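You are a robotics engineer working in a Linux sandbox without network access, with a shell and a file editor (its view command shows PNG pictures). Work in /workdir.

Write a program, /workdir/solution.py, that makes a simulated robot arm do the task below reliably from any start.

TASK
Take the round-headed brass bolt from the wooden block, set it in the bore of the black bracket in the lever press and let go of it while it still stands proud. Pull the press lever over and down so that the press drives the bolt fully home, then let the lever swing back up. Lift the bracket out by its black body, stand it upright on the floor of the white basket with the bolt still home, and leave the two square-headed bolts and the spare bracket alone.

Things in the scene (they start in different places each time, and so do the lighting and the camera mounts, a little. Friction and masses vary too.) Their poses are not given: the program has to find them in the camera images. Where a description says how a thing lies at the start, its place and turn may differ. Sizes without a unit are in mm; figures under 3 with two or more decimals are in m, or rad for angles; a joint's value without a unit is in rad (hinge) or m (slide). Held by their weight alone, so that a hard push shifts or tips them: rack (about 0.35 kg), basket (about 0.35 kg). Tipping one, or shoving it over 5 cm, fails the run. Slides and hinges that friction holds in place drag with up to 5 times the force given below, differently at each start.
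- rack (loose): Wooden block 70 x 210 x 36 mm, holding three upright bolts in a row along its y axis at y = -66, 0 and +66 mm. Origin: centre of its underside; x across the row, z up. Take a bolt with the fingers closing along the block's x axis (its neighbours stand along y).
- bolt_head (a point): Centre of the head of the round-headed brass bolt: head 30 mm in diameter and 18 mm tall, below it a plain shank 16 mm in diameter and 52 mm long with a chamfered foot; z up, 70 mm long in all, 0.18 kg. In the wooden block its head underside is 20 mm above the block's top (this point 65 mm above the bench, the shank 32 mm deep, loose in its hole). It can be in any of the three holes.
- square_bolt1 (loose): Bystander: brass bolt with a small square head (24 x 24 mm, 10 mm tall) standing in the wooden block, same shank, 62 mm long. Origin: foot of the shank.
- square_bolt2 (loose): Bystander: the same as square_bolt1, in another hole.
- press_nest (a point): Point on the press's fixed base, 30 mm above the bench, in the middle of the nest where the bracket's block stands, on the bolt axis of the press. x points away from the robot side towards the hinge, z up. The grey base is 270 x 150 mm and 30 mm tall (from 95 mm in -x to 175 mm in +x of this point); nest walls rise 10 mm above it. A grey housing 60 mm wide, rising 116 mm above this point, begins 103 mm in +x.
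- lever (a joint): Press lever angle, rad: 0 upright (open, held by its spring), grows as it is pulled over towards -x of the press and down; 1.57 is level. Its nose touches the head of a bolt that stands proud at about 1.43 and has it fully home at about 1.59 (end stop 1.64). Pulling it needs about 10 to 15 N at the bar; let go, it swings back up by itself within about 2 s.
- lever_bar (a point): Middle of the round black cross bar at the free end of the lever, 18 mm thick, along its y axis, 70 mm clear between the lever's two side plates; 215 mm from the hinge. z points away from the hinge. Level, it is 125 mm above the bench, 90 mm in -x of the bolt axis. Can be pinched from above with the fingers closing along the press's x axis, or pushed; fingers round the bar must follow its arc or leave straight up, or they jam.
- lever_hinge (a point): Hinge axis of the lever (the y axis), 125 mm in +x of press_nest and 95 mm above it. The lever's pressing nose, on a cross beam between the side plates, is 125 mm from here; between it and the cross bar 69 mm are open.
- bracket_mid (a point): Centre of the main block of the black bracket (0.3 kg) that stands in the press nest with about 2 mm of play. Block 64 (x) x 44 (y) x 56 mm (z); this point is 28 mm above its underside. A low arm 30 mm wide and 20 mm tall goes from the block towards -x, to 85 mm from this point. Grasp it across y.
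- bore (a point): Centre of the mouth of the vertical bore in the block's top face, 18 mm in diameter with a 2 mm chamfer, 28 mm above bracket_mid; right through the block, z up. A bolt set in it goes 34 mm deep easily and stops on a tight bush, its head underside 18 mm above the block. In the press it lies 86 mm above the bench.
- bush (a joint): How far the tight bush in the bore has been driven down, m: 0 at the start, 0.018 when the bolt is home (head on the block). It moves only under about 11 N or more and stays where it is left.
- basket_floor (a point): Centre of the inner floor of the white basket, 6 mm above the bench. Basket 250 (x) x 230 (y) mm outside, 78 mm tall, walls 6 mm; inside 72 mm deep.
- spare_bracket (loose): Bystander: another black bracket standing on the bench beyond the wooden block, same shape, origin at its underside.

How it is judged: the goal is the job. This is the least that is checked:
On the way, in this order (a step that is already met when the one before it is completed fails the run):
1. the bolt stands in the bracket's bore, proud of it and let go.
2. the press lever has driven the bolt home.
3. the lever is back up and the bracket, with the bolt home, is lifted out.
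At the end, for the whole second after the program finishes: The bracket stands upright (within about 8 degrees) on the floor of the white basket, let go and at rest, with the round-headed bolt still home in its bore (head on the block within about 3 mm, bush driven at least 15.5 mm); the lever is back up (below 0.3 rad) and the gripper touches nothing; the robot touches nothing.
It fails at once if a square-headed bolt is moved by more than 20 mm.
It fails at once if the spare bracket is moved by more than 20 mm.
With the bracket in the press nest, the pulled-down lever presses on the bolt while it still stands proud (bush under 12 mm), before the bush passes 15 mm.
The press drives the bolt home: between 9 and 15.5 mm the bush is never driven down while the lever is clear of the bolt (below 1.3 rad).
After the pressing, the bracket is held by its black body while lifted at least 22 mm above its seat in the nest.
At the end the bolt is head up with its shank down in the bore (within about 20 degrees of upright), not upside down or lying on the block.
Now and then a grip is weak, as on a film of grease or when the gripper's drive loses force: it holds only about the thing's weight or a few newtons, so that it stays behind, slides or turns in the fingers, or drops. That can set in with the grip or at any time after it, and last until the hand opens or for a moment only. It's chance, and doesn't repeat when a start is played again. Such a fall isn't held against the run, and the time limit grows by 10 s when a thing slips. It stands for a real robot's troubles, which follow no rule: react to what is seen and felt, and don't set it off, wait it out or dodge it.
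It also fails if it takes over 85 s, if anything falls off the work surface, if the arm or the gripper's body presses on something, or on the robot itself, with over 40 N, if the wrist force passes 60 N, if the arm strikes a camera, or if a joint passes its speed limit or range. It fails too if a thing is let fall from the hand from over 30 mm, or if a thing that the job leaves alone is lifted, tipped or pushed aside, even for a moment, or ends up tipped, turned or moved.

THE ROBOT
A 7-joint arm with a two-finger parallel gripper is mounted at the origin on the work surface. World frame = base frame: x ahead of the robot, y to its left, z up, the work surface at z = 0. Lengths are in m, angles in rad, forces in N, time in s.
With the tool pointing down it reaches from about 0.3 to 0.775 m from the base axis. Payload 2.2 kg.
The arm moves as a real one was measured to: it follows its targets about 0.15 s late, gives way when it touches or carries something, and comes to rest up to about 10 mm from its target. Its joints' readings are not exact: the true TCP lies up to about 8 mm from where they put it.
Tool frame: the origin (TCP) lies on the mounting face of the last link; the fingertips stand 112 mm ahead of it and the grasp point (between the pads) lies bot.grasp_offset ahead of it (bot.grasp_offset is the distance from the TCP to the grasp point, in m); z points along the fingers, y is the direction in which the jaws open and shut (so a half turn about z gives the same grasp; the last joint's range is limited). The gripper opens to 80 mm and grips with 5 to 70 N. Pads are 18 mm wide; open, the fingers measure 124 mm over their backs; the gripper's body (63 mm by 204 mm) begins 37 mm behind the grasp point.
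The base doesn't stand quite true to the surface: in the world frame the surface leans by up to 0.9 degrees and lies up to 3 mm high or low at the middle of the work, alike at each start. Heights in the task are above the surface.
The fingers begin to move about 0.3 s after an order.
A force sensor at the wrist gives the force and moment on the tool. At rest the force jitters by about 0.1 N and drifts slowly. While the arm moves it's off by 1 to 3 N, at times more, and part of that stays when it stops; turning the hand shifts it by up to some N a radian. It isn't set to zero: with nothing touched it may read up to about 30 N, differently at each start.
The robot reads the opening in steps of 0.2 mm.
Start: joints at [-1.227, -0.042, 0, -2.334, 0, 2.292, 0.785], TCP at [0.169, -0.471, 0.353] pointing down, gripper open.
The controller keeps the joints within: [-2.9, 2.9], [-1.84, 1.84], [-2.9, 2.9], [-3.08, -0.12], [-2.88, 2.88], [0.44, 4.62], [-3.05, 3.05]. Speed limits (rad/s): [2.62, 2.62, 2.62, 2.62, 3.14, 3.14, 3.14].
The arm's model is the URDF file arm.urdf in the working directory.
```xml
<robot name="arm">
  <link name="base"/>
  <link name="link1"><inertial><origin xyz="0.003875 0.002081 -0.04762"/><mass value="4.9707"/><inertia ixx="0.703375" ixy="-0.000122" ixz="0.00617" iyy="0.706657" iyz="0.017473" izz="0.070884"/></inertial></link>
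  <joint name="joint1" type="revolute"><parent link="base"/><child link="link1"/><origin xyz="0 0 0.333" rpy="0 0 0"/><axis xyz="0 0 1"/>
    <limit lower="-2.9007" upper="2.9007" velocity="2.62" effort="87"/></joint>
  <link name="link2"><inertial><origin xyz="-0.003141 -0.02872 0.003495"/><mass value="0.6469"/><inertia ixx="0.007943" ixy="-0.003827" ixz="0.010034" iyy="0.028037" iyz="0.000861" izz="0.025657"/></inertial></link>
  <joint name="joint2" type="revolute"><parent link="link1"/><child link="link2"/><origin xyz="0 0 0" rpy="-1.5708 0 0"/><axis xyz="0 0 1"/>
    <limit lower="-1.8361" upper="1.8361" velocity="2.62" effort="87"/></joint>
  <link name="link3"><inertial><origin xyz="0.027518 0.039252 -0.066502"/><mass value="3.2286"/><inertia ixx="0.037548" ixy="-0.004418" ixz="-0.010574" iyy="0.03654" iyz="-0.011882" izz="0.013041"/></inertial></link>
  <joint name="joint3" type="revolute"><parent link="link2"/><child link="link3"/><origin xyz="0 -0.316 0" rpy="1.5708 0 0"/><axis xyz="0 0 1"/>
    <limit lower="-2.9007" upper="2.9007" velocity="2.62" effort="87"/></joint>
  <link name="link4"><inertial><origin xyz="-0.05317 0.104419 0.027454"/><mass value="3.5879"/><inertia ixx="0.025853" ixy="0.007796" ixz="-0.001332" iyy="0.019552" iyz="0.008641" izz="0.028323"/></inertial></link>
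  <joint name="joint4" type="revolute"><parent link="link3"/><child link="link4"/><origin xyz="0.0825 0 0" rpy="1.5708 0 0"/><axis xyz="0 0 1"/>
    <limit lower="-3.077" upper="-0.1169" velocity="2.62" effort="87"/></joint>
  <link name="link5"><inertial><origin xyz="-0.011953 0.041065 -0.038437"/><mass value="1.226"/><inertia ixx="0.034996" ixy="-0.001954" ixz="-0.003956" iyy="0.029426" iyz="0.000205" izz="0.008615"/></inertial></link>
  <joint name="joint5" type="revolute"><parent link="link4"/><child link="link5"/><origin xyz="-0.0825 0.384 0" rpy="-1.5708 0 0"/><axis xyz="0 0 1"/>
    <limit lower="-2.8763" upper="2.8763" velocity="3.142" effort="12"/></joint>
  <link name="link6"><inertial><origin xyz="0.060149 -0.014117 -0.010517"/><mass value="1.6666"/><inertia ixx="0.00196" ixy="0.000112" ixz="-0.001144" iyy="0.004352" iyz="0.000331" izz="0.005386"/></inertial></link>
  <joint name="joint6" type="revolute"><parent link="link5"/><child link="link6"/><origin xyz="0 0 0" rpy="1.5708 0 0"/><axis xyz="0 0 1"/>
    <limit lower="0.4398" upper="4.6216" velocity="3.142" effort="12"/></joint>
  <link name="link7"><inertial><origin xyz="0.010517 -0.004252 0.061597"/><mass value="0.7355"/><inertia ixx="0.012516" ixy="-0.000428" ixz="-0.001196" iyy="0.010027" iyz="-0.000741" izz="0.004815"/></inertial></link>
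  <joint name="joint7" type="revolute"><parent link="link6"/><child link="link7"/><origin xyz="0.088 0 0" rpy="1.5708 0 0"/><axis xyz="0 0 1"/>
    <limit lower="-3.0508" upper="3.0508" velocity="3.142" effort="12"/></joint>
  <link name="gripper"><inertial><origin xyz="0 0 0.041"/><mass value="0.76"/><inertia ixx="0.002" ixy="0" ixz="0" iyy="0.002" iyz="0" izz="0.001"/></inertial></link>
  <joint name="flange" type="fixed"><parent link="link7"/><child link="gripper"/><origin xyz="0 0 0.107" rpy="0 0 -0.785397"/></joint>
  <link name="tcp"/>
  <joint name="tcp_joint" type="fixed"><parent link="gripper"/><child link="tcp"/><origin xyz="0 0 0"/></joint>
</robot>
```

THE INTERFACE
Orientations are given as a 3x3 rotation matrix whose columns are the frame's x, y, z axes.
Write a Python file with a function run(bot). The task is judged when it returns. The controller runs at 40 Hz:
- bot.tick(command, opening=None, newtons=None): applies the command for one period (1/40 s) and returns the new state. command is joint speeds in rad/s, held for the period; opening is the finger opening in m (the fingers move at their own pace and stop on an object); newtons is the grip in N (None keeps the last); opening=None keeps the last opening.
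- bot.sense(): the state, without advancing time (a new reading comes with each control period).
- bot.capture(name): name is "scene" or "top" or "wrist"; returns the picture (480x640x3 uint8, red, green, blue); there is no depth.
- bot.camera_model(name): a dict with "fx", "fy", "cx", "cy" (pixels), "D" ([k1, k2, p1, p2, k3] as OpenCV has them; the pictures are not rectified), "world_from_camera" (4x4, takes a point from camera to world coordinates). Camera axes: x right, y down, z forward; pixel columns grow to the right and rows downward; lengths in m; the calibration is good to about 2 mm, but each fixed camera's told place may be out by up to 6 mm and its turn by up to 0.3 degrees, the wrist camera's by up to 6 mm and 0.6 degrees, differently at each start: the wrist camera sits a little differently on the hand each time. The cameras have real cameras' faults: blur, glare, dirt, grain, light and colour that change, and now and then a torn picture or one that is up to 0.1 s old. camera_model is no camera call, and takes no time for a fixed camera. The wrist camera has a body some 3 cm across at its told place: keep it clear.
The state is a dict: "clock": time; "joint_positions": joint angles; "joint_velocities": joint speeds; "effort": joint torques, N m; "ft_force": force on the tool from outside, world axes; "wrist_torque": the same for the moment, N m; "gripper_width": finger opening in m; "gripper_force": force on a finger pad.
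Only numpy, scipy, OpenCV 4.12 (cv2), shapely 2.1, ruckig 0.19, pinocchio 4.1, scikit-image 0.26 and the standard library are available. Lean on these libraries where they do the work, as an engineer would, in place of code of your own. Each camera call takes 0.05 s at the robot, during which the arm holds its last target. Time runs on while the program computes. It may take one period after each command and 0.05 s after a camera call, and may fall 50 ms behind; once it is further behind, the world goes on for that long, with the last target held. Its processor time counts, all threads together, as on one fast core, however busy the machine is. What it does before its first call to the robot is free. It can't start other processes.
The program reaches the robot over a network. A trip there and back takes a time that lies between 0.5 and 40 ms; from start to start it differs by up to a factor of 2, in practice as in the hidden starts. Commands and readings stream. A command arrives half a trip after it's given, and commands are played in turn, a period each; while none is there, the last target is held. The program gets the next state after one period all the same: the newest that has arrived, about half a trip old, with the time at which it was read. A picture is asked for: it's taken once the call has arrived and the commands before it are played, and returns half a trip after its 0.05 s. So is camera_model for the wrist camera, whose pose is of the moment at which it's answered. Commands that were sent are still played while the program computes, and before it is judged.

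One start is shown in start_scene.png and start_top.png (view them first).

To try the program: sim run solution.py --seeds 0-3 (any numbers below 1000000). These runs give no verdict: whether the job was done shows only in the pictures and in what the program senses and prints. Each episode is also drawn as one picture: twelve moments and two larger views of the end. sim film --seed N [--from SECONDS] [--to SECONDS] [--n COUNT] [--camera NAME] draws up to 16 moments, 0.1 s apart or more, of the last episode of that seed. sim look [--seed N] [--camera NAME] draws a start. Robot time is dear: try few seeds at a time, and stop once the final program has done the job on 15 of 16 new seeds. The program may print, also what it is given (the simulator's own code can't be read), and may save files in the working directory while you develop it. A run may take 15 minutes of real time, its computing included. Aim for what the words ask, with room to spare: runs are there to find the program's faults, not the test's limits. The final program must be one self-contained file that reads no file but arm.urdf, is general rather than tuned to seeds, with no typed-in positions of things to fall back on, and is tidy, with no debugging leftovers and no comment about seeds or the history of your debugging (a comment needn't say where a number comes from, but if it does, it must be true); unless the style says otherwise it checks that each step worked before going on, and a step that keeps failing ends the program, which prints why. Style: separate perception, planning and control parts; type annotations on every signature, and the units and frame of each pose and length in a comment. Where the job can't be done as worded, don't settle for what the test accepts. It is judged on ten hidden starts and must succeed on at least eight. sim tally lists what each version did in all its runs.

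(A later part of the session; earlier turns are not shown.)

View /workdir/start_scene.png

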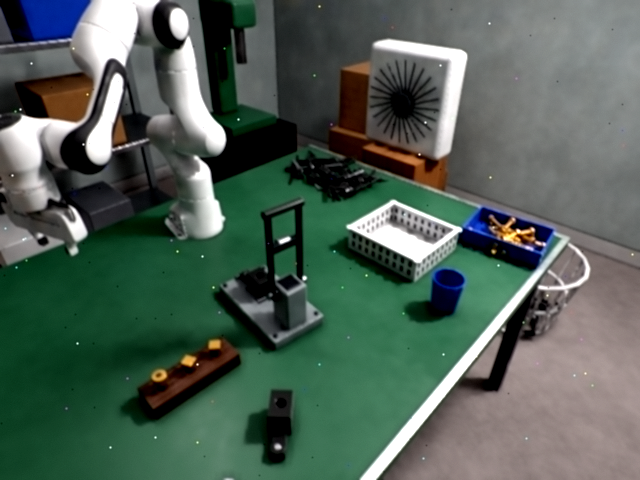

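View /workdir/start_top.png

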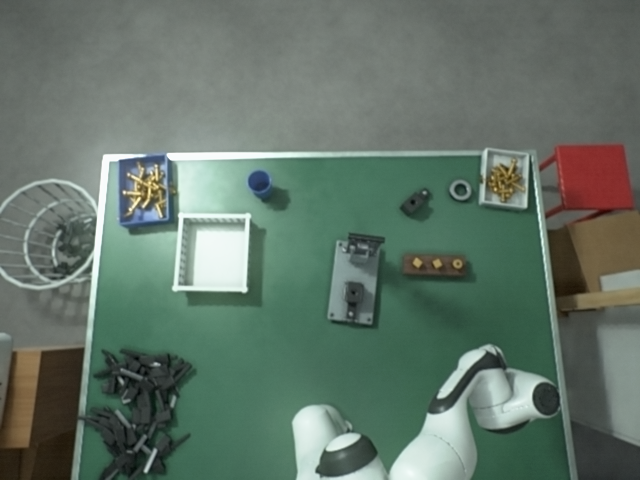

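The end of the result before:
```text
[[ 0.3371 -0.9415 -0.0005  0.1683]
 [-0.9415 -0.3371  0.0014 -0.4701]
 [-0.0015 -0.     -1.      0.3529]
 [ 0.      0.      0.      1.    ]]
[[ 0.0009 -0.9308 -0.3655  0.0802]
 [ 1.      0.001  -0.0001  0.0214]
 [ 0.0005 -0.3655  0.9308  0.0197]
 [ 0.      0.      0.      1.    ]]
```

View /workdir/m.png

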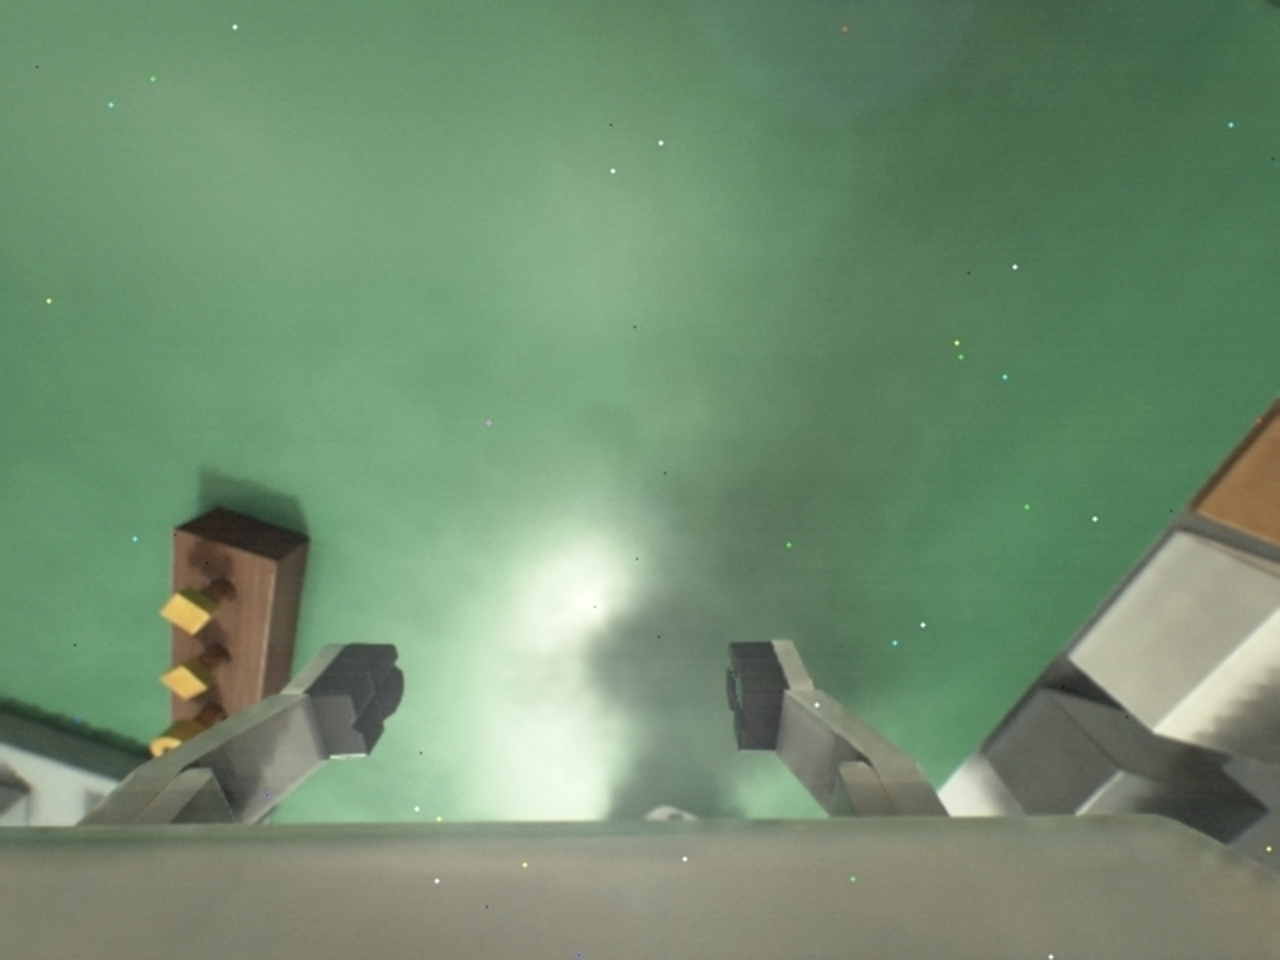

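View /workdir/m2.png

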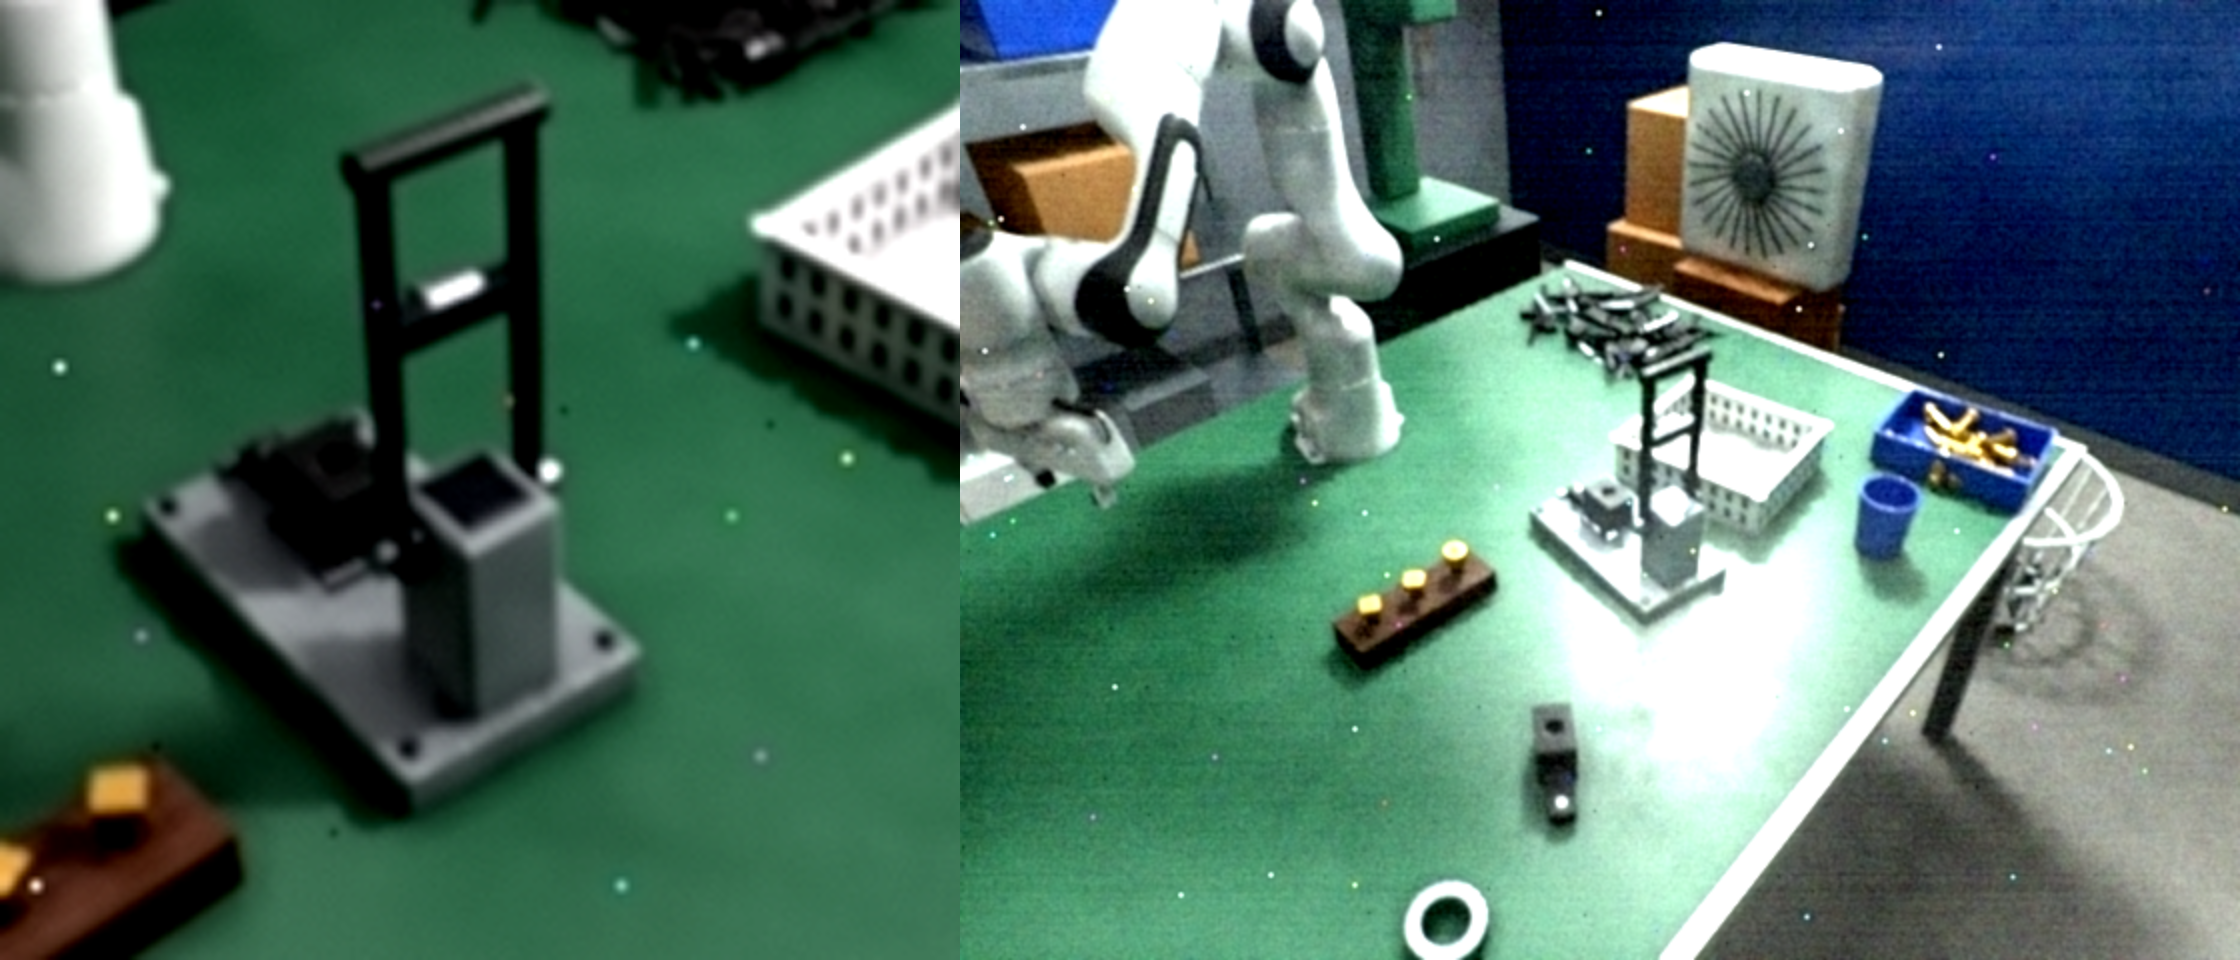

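```bash
cd /workdir; mkdir -p tops; time (for s in $(seq 0 47); do p=$(sim look --seed $s --camera top | awk '{print $2}'); mv $p tops/$s.png; done); python -c "
import cv2,numpy as np
ims=[cv2.imread(f'tops/{i}.png')[120:360,120:520] for i in range(8,48)]
cv2.imwrite('m.png',np.vstack([np.hstack(ims[i:i+5]) for i in range(0,40,5)]))
"
```

View /workdir/m.png

```text

real	3m31.862s
user	0m1.952s
sys	0m0.574s
```

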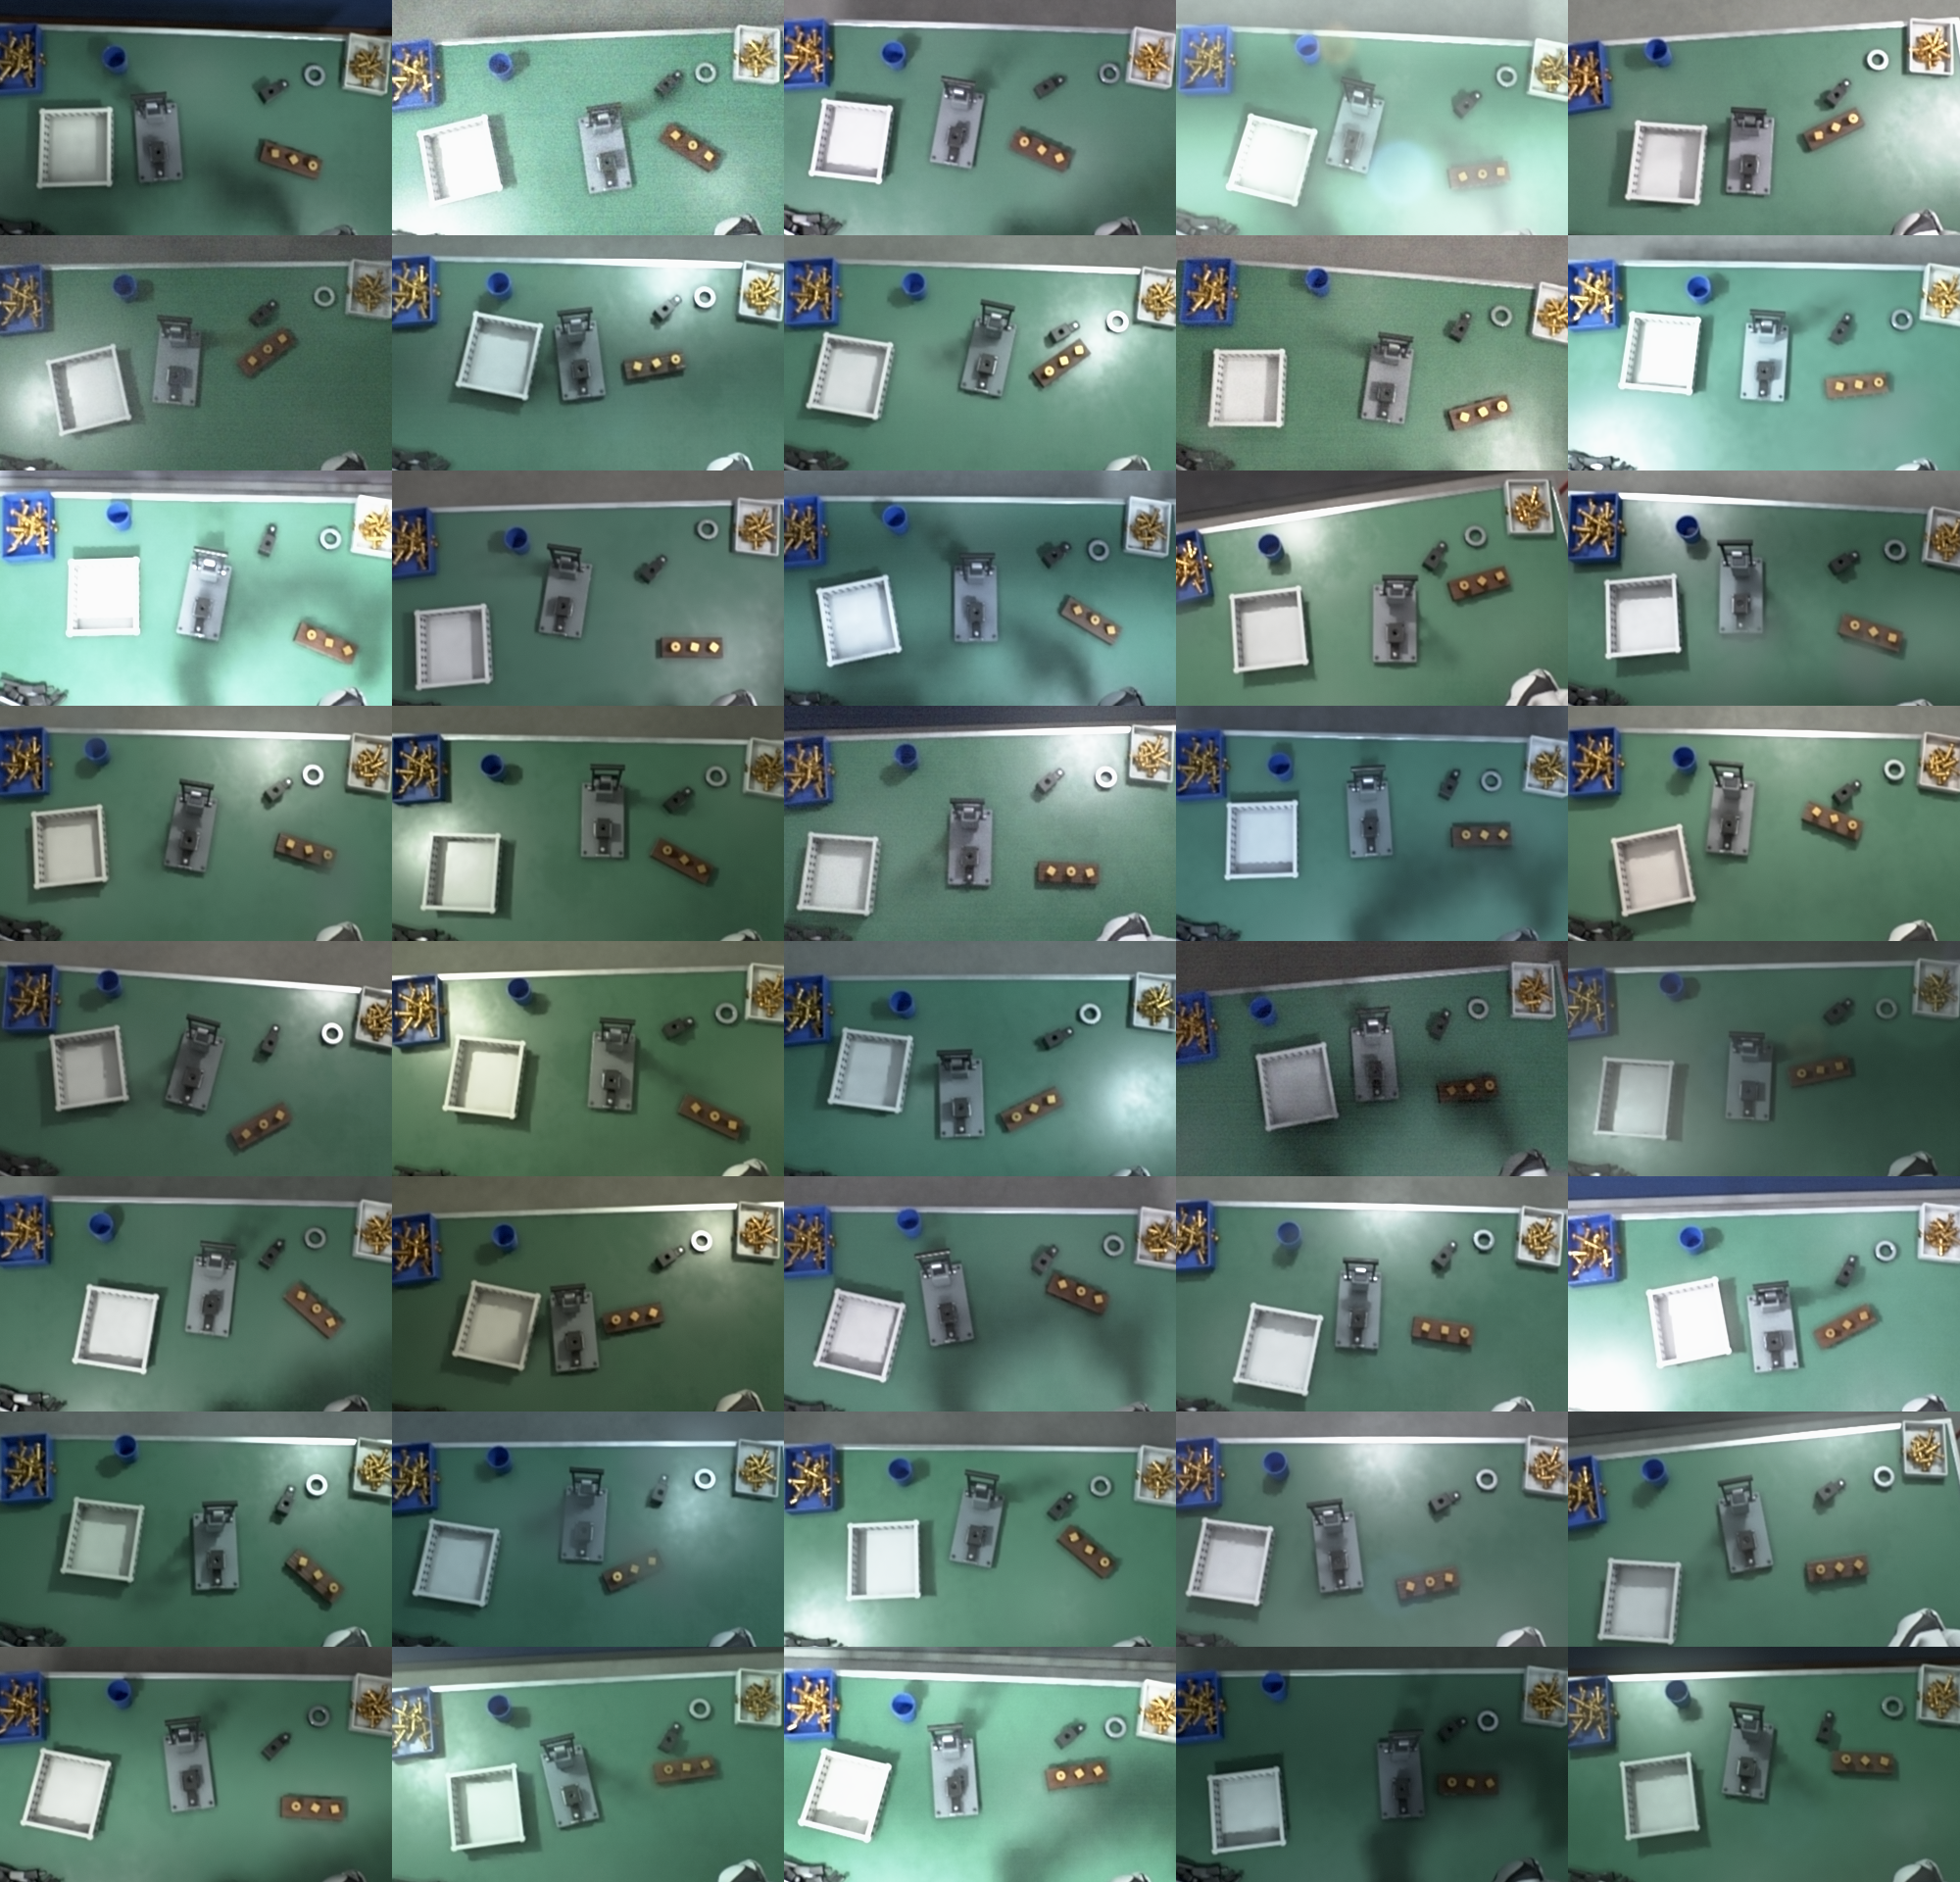

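```bash
cd /workdir; cat > coarse.py <<'E'
import numpy as np, cv2, pickle, time
from dataclasses import dataclass
Array=np.ndarray
@dataclass
class View:
    image: Array
    K: Array
    D: Array
    pose: Array
    def project(self, pts):
        c=(pts-self.pose[:3,3])@self.pose[:3,:3]
        xy=c[...,:2]/np.maximum(c[...,2:],1e-3)
        r2=(xy**2).sum(-1,keepdims=True)
        xy=xy*(1+r2*(self.D[0]+r2*(self.D[1]+r2*self.D[4])))
        return xy*[self.K[0,0],self.K[1,1]]+self.K[:2,2]
def mk(m,im): return View(im,np.array([[m['fx'],0,m['cx']],[0,m['fy'],m['cy']],[0,0,1]]),m['D'],m['world_from_camera'])
CELL=0.004
def find_rectangle(view,feature,size,height,yaws,taken):
    xs=np.arange(0.1,1.0,CELL); ys=np.arange(-0.75,0.75,CELL)
    grid=np.stack([*np.meshgrid(xs,ys),np.full((len(ys),len(xs)),height)],-1)
    uv=view.project(grid).astype(np.float32)
    plan=cv2.remap(feature,uv,None,cv2.INTER_LINEAR,borderMode=cv2.BORDER_REPLICATE)
    r=np.hypot(grid[...,0],grid[...,1])
    ok=(r>0.3)&(r<0.82)
    for c,rad in taken: ok&=np.linalg.norm(grid[...,:2]-c,axis=-1)>rad
    ok=ok.astype(np.float32)
    n=int(np.hypot(*plan.shape)*0.95)
    best=(-1,)
    hx,hy=np.array(size)/2/CELL
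    for yaw in yaws:
        c,s=np.cos(yaw),np.sin(yaw)
        R=np.array([[c,-s],[s,c]])
        M=np.c_[R,np.array(plan.shape[::-1])/2-R@[n/2,n/2]]
        f=cv2.warpAffine(plan,M,(n,n),flags=cv2.INTER_LINEAR|cv2.WARP_INVERSE_MAP,borderMode=cv2.BORDER_REPLICATE)
        valid=cv2.warpAffine(ok,M,(n,n),flags=cv2.INTER_NEAREST|cv2.WARP_INVERSE_MAP)
        gx=cv2.Sobel(f,-1,1,0,ksize=5,scale=1/48); gy=cv2.Sobel(f,-1,0,1,ksize=5,scale=1/48)
        score=valid
        for g,axis,half,span in ((gx,1,hx,(1,int(2*hy)|1)),(gy,0,hy,(int(2*hx)|1,1))):
            side=cv2.blur(np.tanh(g/0.15),span)
            k=int(round(half))
            score=score*np.maximum(np.roll(side,k,axis),0.01)*np.maximum(-np.roll(side,-k,axis),0.01)
        _,v,_,loc=cv2.minMaxLoc(score)
        if v>best[0]: best=(v,M@[*loc,1]*CELL+[xs[0],ys[0]],yaw)
    return best[0]**.25,best[1],best[2]
def survey(view):
    L=np.log(cv2.GaussianBlur(view.image,(0,0),0.7).astype(np.float32)+12)
    ng=L[...,0]-L[...,1]
    b=find_rectangle(view,ng+0.5*L[...,0],(.25,.23),.078,np.radians(np.arange(-45,45,3)),[])
    r=find_rectangle(view,L[...,0]-L[...,1],(.07,.21),.036,np.radians(np.arange(-90,90,3)),[(b[1],.15)])
    p=find_rectangle(view,ng+0.5*(L[...,2]-L[...,1]),(.27,.15),.03,np.radians(np.arange(-45,45,3)),[(b[1],.17),(r[1],.1)])
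    return b,r,p
if __name__=='__main__':
    m=pickle.load(open('d/p0.pkl','rb'))['top'][0]
    out=[]
    cv2.setNumThreads(1)
    for i in range(48):
        im=cv2.imread(f'tops/{i}.png'); v=mk(m,im[...,::-1].copy()); t=time.time()
        res=survey(v); print(i,round(time.time()-t,2),[(round(a,2),b.round(2).tolist(),round(np.degrees(c))) for a,b,c in res])
        for (sc,c,y),s,h in zip(res,[(.25,.23),(.07,.21),(.27,.15)],[.078,.036,.03]):
            R=np.array([[np.cos(y),-np.sin(y)],[np.sin(y),np.cos(y)]])
            P=(np.array([[1,1],[1,-1],[-1,-1],[-1,1]])*s/2)@R.T+c
            cv2.polylines(im,[(v.project(np.c_[P,[h]*4])*16).astype(np.int32)],True,(255,0,255),1,cv2.LINE_AA,4)
        out.append(im[150:340,140:490])
    cv2.imwrite('m.png',np.vstack([np.hstack(out[i:i+6]) for i in range(0,48,6)]))
E
python coarse.py
```

View /workdir/m.png

```text
0 1.1 [(0.72, [0.53, 0.33], 6), (0.84, [0.42, -0.2], -3), (0.48, [0.54, 0.08], -12)]
1 1.02 [(0.98, [0.59, 0.27], -9), (0.82, [0.56, -0.29], -3), (0.63, [0.58, 0.01], 12)]
2 1.05 [(0.86, [0.57, 0.34], -6), (0.9, [0.45, -0.4], -42), (0.75, [0.6, 0.05], -6)]
3 1.07 [(0.88, [0.56, 0.32], 3), (0.89, [0.45, -0.28], -6), (0.67, [0.55, 0.05], 0)]
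4 1.04 [(0.96, [0.53, 0.34], -12), (0.88, [0.62, -0.24], 0), (0.65, [0.63, 0.06], -18)]
5 1.04 [(0.87, [0.46, 0.39], 15), (0.87, [0.58, -0.31], 15), (0.74, [0.58, 0.14], -3)]
6 1.05 [(0.93, [0.41, 0.39], -12), (0.84, [0.45, -0.27], 12), (0.63, [0.57, -0.02], -6)]
7 1.05 [(0.91, [0.53, 0.38], -6), (0.9, [0.51, -0.33], 3), (0.58, [0.57, -0.02], -12)]
8 0.61 [(0.83, [0.51, 0.38], 0), (0.89, [0.46, -0.35], -21), (0.63, [0.53, 0.11], 3)]
9 0.55 [(0.69, [0.47, 0.41], 12), (0.84, [0.5, -0.38], -33), (0.54, [0.49, -0.08], 9)]
10 0.57 [(0.85, [0.54, 0.41], -9), (0.85, [0.49, -0.23], -27), (0.6, [0.58, 0.05], -12)]
11 0.6 [(0.86, [0.47, 0.31], -15), (0.43, [0.4, -0.39], 6), (0.33, [0.57, 0.03], -18)]
12 0.7 [(0.88, [0.46, 0.3], -6), (0.75, [0.57, -0.27], 24), (0.65, [0.49, 0.02], -6)]
13 0.56 [(0.67, [0.49, 0.34], 12), (0.84, [0.61, -0.27], 36), (0.5, [0.57, 0.04], -6)]
14 0.57 [(0.84, [0.61, 0.27], -12), (0.72, [0.56, -0.25], 9), (0.59, [0.59, 0.0], 6)]
15 0.57 [(0.92, [0.54, 0.41], -12), (0.52, [0.57, -0.31], 33), (0.55, [0.61, -0.06], -15)]
16 0.57 [(0.91, [0.5, 0.39], 0), (0.68, [0.4, -0.39], 12), (0.61, [0.5, -0.08], -9)]
17 0.57 [(0.61, [0.61, 0.33], -6), (0.85, [0.49, -0.35], 3), (0.7, [0.59, -0.03], -6)]
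18 0.56 [(0.72, [0.58, 0.29], 0), (0.88, [0.41, -0.47], -24), (0.63, [0.58, -0.06], -12)]
19 0.56 [(0.91, [0.42, 0.43], 6), (0.67, [0.4, -0.37], 0), (0.67, [0.58, 0.05], -9)]
20 0.57 [(0.83, [0.5, 0.38], 12), (0.86, [0.49, -0.41], -33), (0.65, [0.56, -0.01], 0)]
21 0.58 [(0.87, [0.47, 0.32], 6), (0.91, [0.62, -0.4], 15), (0.64, [0.49, -0.1], 0)]
22 0.71 [(0.8, [0.52, 0.38], 3), (0.81, [0.45, -0.39], -18), (0.39, [0.59, 0.05], 0)]
23 0.63 [(0.89, [0.54, 0.4], 6), (0.7, [0.5, -0.4], -18), (0.6, [0.59, -0.01], -12)]
24 0.59 [(0.63, [0.45, 0.4], -3), (0.92, [0.47, -0.35], -30), (0.71, [0.63, -0.08], 0)]
25 0.61 [(0.96, [0.45, 0.45], -6), (0.83, [0.43, -0.32], -3), (0.59, [0.53, 0.01], -3)]
26 0.6 [(0.96, [0.56, 0.35], 0), (0.81, [0.56, -0.41], 0), (0.64, [0.63, -0.02], 3)]
27 0.59 [(0.93, [0.46, 0.35], 12), (0.84, [0.62, -0.27], -24), (0.61, [0.64, 0.09], -6)]
28 0.82 [(0.91, [0.58, 0.34], 9), (0.85, [0.38, -0.24], 27), (0.63, [0.58, -0.03], -18)]
29 0.71 [(0.63, [0.55, 0.33], -9), (0.86, [0.4, -0.44], -27), (0.73, [0.57, -0.11], -6)]
30 0.72 [(0.9, [0.57, 0.34], -9), (0.84, [0.43, -0.2], 24), (0.62, [0.47, 0.04], 0)]
31 0.58 [(0.98, [0.52, 0.23], 9), (0.86, [0.5, -0.36], 6), (0.61, [0.6, -0.04], 3)]
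32 0.58 [(0.52, [0.48, 0.41], -6), (0.76, [0.56, -0.22], 12), (0.39, [0.53, 0.02], -6)]
33 0.57 [(0.55, [0.51, 0.24], -9), (0.86, [0.54, -0.43], -45), (0.62, [0.61, -0.08], -9)]
34 0.57 [(0.95, [0.5, 0.28], -12), (0.81, [0.52, -0.18], 12), (0.63, [0.49, 0.02], 3)]
35 0.59 [(0.8, [0.47, 0.37], -15), (0.87, [0.6, -0.37], -24), (0.59, [0.58, 0.09], 9)]
36 0.57 [(0.77, [0.43, 0.29], -12), (0.88, [0.47, -0.27], -9), (0.48, [0.57, 0.02], -3)]
37 0.58 [(0.65, [0.52, 0.23], 9), (0.88, [0.49, -0.3], 24), (0.61, [0.48, -0.05], 6)]
38 0.59 [(0.94, [0.58, 0.29], -9), (0.86, [0.44, -0.43], -45), (0.7, [0.54, -0.09], 0)]
39 0.6 [(0.93, [0.5, 0.41], -9), (0.47, [0.46, -0.17], 21), (0.5, [0.64, -0.02], -6)]
40 0.58 [(0.85, [0.5, 0.3], 0), (0.89, [0.52, -0.4], -42), (0.62, [0.63, -0.02], -15)]
41 0.58 [(0.83, [0.51, 0.45], -9), (0.69, [0.42, -0.21], 12), (0.46, [0.54, 0.09], 6)]
42 0.58 [(0.8, [0.38, 0.39], -6), (0.83, [0.47, -0.28], 6), (0.52, [0.61, 0.04], 9)]
43 0.59 [(0.72, [0.52, 0.41], -12), (0.87, [0.45, -0.42], -6), (0.7, [0.59, -0.0], 6)]
44 0.59 [(0.81, [0.47, 0.32], 6), (0.82, [0.59, -0.36], 6), (0.66, [0.54, 0.04], 12)]
45 0.59 [(0.71, [0.51, 0.43], -15), (0.86, [0.57, -0.36], 6), (0.69, [0.57, 0.06], 3)]
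46 0.63 [(0.97, [0.46, 0.39], 6), (0.83, [0.54, -0.36], 0), (0.71, [0.56, -0.13], 3)]
47 0.68 [(0.8, [0.51, 0.33], 6), (0.85, [0.61, -0.37], -3), (0.63, [0.63, 0.03], -9)]
```

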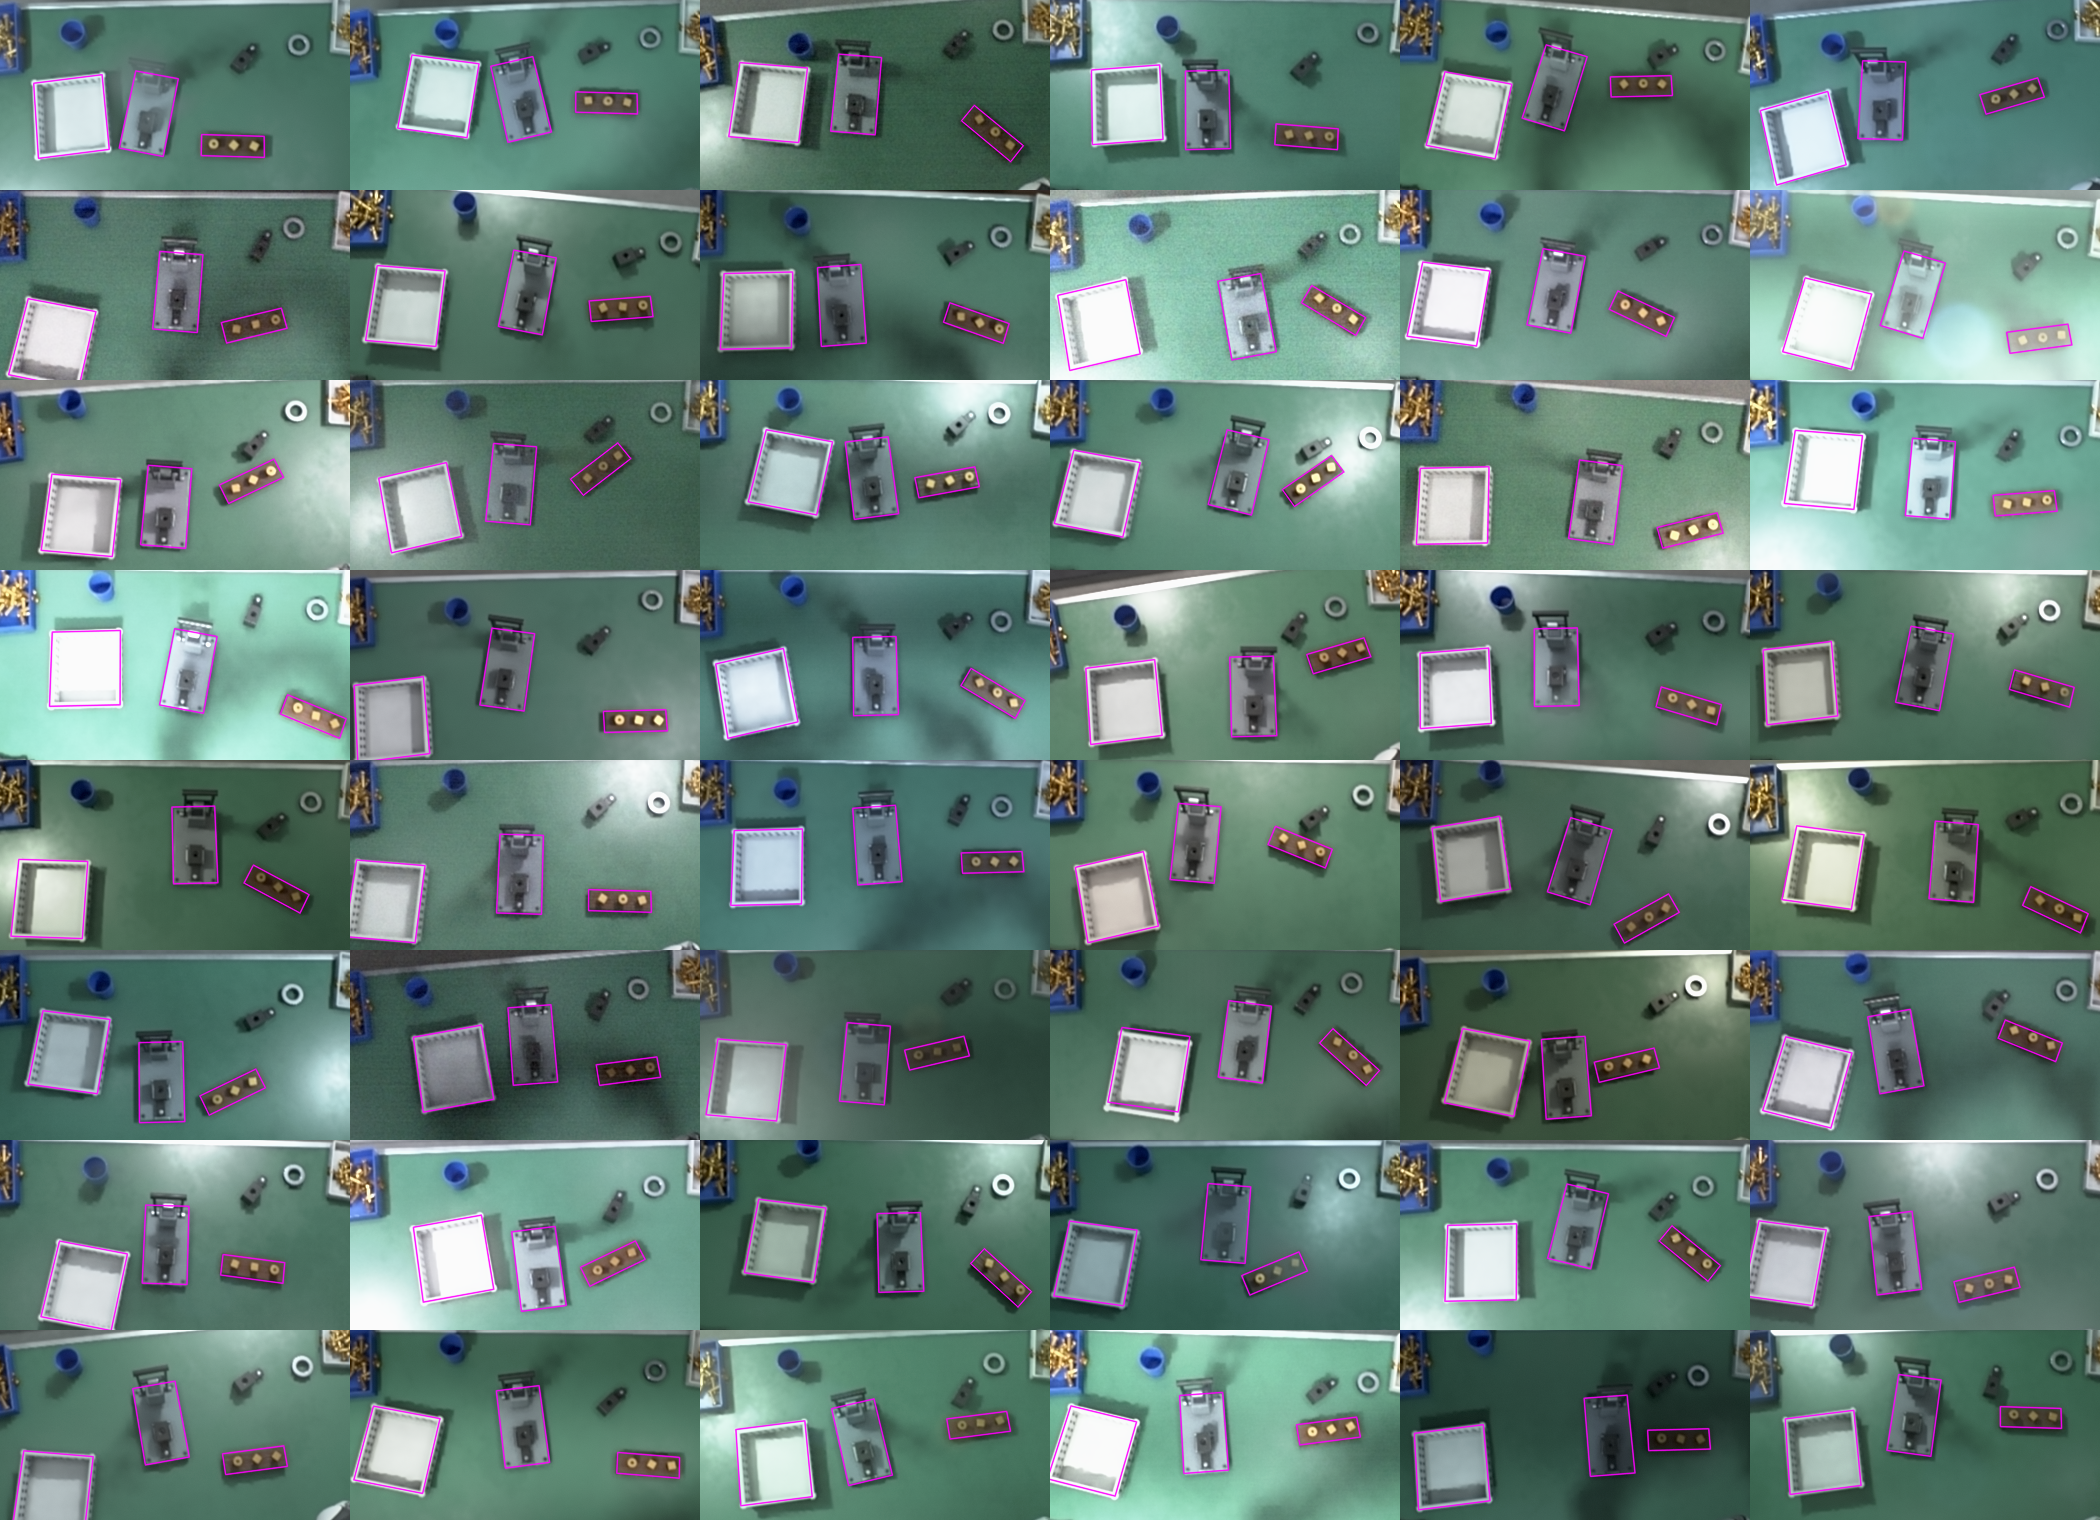

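```bash
cd /workdir; cat > rec.py <<'E'

# ---- development recorder ----
_run = run
class _Rec:
    def __init__(s,b):
        s.b=b; s.grasp_offset=b.grasp_offset; s.ticks=[]; s.pics=[]; s.models=[]; s.notes=[]; s.last=None
    def sense(s): s.last=s.b.sense(); return s.last
    def tick(s,c,opening=None,newtons=None):
        s.last=s.b.tick(c,opening,newtons); s.ticks.append((np.array(c),opening,newtons,s.last)); return s.last
    def capture(s,n):
        im=s.b.capture(n); s.pics.append((n,im,s.b.sense(),len(s.ticks))); return im
    def camera_model(s,n):
        m=s.b.camera_model(n); s.models.append((n,m,s.b.sense(),len(s.ticks))); return m
NOTES=[]
def run(bot):
    import pickle, traceback
    r=_Rec(bot)
    try: _run(r)
    except Exception: traceback.print_exc(); print(traceback.format_exc())
    finally:
        m=[x for x in r.models if x[0]=='top'][0][1]['world_from_camera']
        name='d/log_%06d.pkl'%(int(abs(m[0,3]*7+m[1,3]*3+m[2,3])*1e6)%1000000)
        pickle.dump(dict(ticks=r.ticks,pics=r.pics,models=r.models,notes=NOTES),open(name,'wb')); print('LOG',name)
E
cat > ex_body.py <<'E'
import pinocchio as pin
from scipy.spatial.transform import Rotation as Rot
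np.set_printoptions(precision=4,suppress=True,linewidth=160)
cv2.setNumThreads(1)
M=pin.buildModelFromUrdf('arm.urdf');DA=M.createData();FID=M.getFrameId('tcp')
def fk(q):
    pin.framesForwardKinematics(M,DA,q); T=DA.oMf[FID].homogeneous.copy(); T[:3,3]+=T[:3,2]*0.1034; return T
def ik(T,q,n=30):
    q=q.copy(); G=T.copy(); G[:3,3]-=G[:3,2]*0.1034
    for _ in range(n):
        J=pin.computeFrameJacobian(M,DA,q,FID,pin.LOCAL_WORLD_ALIGNED); pin.framesForwardKinematics(M,DA,q); C=DA.oMf[FID]
        e=np.r_[G[:3,3]-C.translation,pin.log3(G[:3,:3]@C.rotation.T)]
        J[:,2]=0
        dq=J.T@np.linalg.solve(J@J.T+1e-5*np.eye(6),e); q+=dq*min(1,0.3/max(abs(dq).max(),1e-9))
        if abs(e).max()<1e-6: break
    return q
def down(p,yaw,tilt=0):
    T=np.eye(4); T[:3,:3]=Rot.from_euler('ZYX',[yaw,tilt,np.pi]).as_matrix(); T[:3,3]=p; return T
class A:
    def __init__(s,bot): s.bot=bot; s.q=np.array([-1.227,-0.042,0,-2.334,0,2.292,0.785]); s.s=bot.sense()
    def step(s,q,**k): s.s=s.bot.tick((q-s.q)*40,**k); s.q=q.copy()
    def wait(s,t,**k):
        for _ in range(int(t*40)): s.step(s.q,**k)
    def joint(s,p,yaw,t,tilt=0):
        q1=np.arctan2(p[1],p[0]); g=ik(down(p,yaw,tilt),np.array([q1,0.2,0,-2,0,2.2,(0.785+q1-yaw+np.pi)%(2*np.pi)-np.pi])); q0=s.q.copy()
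        for u in np.linspace(0,1,int(t*40))[1:]: s.step(q0+(g-q0)*u**3*(10-15*u+6*u*u))
    def line(s,p,t):
        T=fk(s.q); p0=T[:3,3].copy()
        for u in np.linspace(0,1,int(t*40))[1:]:
            T[:3,3]=p0+(p-p0)*u**3*(10-15*u+6*u*u); s.step(ik(T,s.q))
    def snap(s,w=0.6):
        s.wait(w); s.bot.capture('wrist'); s.bot.camera_model('wrist'); print(s.s['clock'],(fk(s.s['joint_positions'])-fk(s.q))[:3,3]*1000,s.s['ft_force'])
def run(bot):
    a=A(bot)
    b,r,p=survey(mk(bot.camera_model('top'),bot.capture('top'))); print(b,r,p)
    ry=r[2]-np.pi/2
    a.joint(np.r_[r[1],0.2],ry,2.0); a.snap()
    a.line(np.r_[r[1],0.13],0.8); a.snap()
    a.line(np.r_[r[1],0.10],0.6); a.snap()
    a.wait(1,opening=0.03); a.snap(0.1); a.wait(1,opening=0.0); a.snap(0.1);a.wait(.1,opening=0.08)
    a.line(np.r_[r[1],0.25],0.9)
    ex=np.array([np.cos(p[2]),np.sin(p[2])]); nest=p[1]-0.04*ex
    a.joint(np.r_[r[1]*0.75,0.3],ry,1.0)
    a.joint(np.r_[nest-0.1*ex,0.3],p[2]+np.pi,3.5); a.snap()
    a.line(np.r_[nest,0.25],1); a.snap()
    a.line(np.r_[nest,0.19],.8); a.snap()
    a.line(np.r_[nest,0.16],.8); a.snap()
    a.line(np.r_[nest,0.125],.8); a.snap()
    for d in ([.002,0,0],[.004,0,0],[0.002,0,0],[0,0,0],[0,.002,0],[0,.004,0],[0,.002,0],[0,0,0]):
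        a.line(np.r_[nest,0.125]+d,.2); a.snap()
E
(sed '/^if __name__/,$d' coarse.py; cat ex_body.py rec.py) > ex.py; sim run ex.py --seeds 0-1
```

```text
seed 0: ran (27.92 s, 0.38 s of it while the program computed)
  peaks (forces smoothed over 0.04 s; joint_speed as a share of its limit): {'wrist_N': 2.2, 'joint_speed': 0.63}
  printed:
    (0.7209353323929863, array([0.525 , 0.3332]), np.float64(0.10471975511965978)) (0.835399753701505, array([ 0.4174, -0.1993]), np.float64(-0.05235987755982989)) (0.483951347192156, array([0.536 , 0.0786]), np.float64(-0.20943951023931956))
    3.0083 [-1.743  -0.1422 -1.9553] [ 2.8333  3.8882 -6.8531]
    4.4333 [-4.1021  1.4377 -1.5293] [ 2.6478  4.1545 -6.9942]
    5.6667 [-4.6659  1.9062 -0.3505] [ 2.7058  3.9274 -6.6576]
    6.8167 [-4.6671  1.9169 -0.3561] [ 2.8204  3.9866 -6.9732]
    7.9667 [-4.6631  1.9079 -0.3521] [ 2.6878  3.9146 -6.9216]
    14.0417 [-5.9685 -2.5503 -0.3044] [ 3.003   1.4711 -6.8635]
    15.675 [-3.1282  0.3844 -2.0737] [ 3.1678  1.2178 -6.9182]
    17.1 [-3.4764  0.2499 -1.9873] [ 3.1001  1.5878 -6.8826]
    18.525 [-4.0649  0.0797 -0.0948] [ 3.0984  1.3704 -6.638 ]
    19.95 [-4.6461 -0.1032 -0.2341] [ 3.0536  1.5201 -6.6304]
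    20.7833 [-5.3569  0.1258  0.6798] [ 3.0739  1.3418 -6.9236]
    21.6083 [-5.8579  0.3956  1.7642] [ 2.9216  1.5576 -6.895 ]
    22.4333 [-3.8664  0.3989  1.7616] [ 3.1568  1.673  -6.6604]
    23.2583 [-2.3441  0.3004  1.4097] [ 3.1134  1.6108 -6.8132]
    24.0917 [-2.3525 -1.6764  1.4056] [ 3.0892  1.6551 -6.7278]
    24.9167 [-2.6577 -1.9083  1.4159] [ 2.8563  1.5739 -6.8243]
    25.7417 [-2.6731  0.0999  1.4031] [ 3.1052  1.6426 -6.7907]
    26.5667 [-2.5583  1.4902  1.4038] [ 2.8908  1.3904 -6.8523]
    LOG d/log_674999.pkl
seed 1: ran (27.94 s, 0.4 s of it while the program computed)
  peaks (forces smoothed over 0.04 s; joint_speed as a share of its limit): {'wrist_N': 2.27, 'joint_speed': 0.65}
  printed:
    (0.8346463025579614, array([0.5953, 0.2986]), np.float64(-0.15707963267948966)) (0.8160938831545269, array([ 0.5536, -0.2746]), np.float64(-0.05235987755982989)) (0.6211681515331045, array([0.5803, 0.0208]), np.float64(0.20943951023931956))
    3.025 [-5.1478  2.4325  0.2167] [ 0.2978 -4.163  -1.745 ]
    4.45 [-3.9743  2.1454 -2.0082] [ 0.1448 -4.0903 -1.8948]
    5.6833 [-4.6462  2.6188 -0.9297] [ 0.1737 -4.2063 -1.7425]
    6.8333 [-4.6563  2.6147 -0.9263] [ 0.1602 -4.2382 -1.7228]
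    7.9833 [-4.6424  2.6382 -0.9291] [ 0.1176 -4.277  -1.6848]
    14.0583 [ 0.7948 -0.709  -3.1038] [-0.7757 -3.5223 -2.0096]
    15.6917 [-2.8883 -0.9099 -2.2606] [-0.7984 -3.7117 -1.9249]
    17.1167 [-3.5495 -0.7375 -2.2305] [-0.9448 -3.7216 -1.6838]
    18.5417 [-4.2516 -0.6266 -0.3133] [-0.8012 -3.6601 -1.59  ]
    19.975 [-4.834  -0.4498 -0.4368] [-1.0363 -3.7714 -1.7297]
    20.8 [-5.6387 -0.4268  0.4477] [-0.8557 -3.6666 -1.8655]
    21.625 [-6.1432 -0.4095  1.5763] [-0.8986 -3.6959 -1.8736]
    22.45 [-4.1464 -0.3945  1.5659] [-0.832  -3.6742 -1.8482]
    23.2833 [-2.6355 -0.413   1.2015] [-0.9913 -3.4035 -1.5726]
    24.1083 [-2.6811 -0.4145  1.2131] [-0.8017 -3.5702 -1.7979]
    24.9333 [-2.7249 -0.4342  1.2135] [-0.8789 -3.5291 -1.6891]
    25.7583 [-2.6959 -0.1266  1.1896] [-0.8409 -3.6373 -1.6209]
    26.5917 [-2.6529  0.2535  1.1908] [-0.9412 -3.4104 -1.7258]
    LOG d/log_607105.pkl
seed 0 drawn, picture: /workdir/pics/film_3_0.png
seed 1 drawn, picture: /workdir/pics/film_3_1.png
2 run
```

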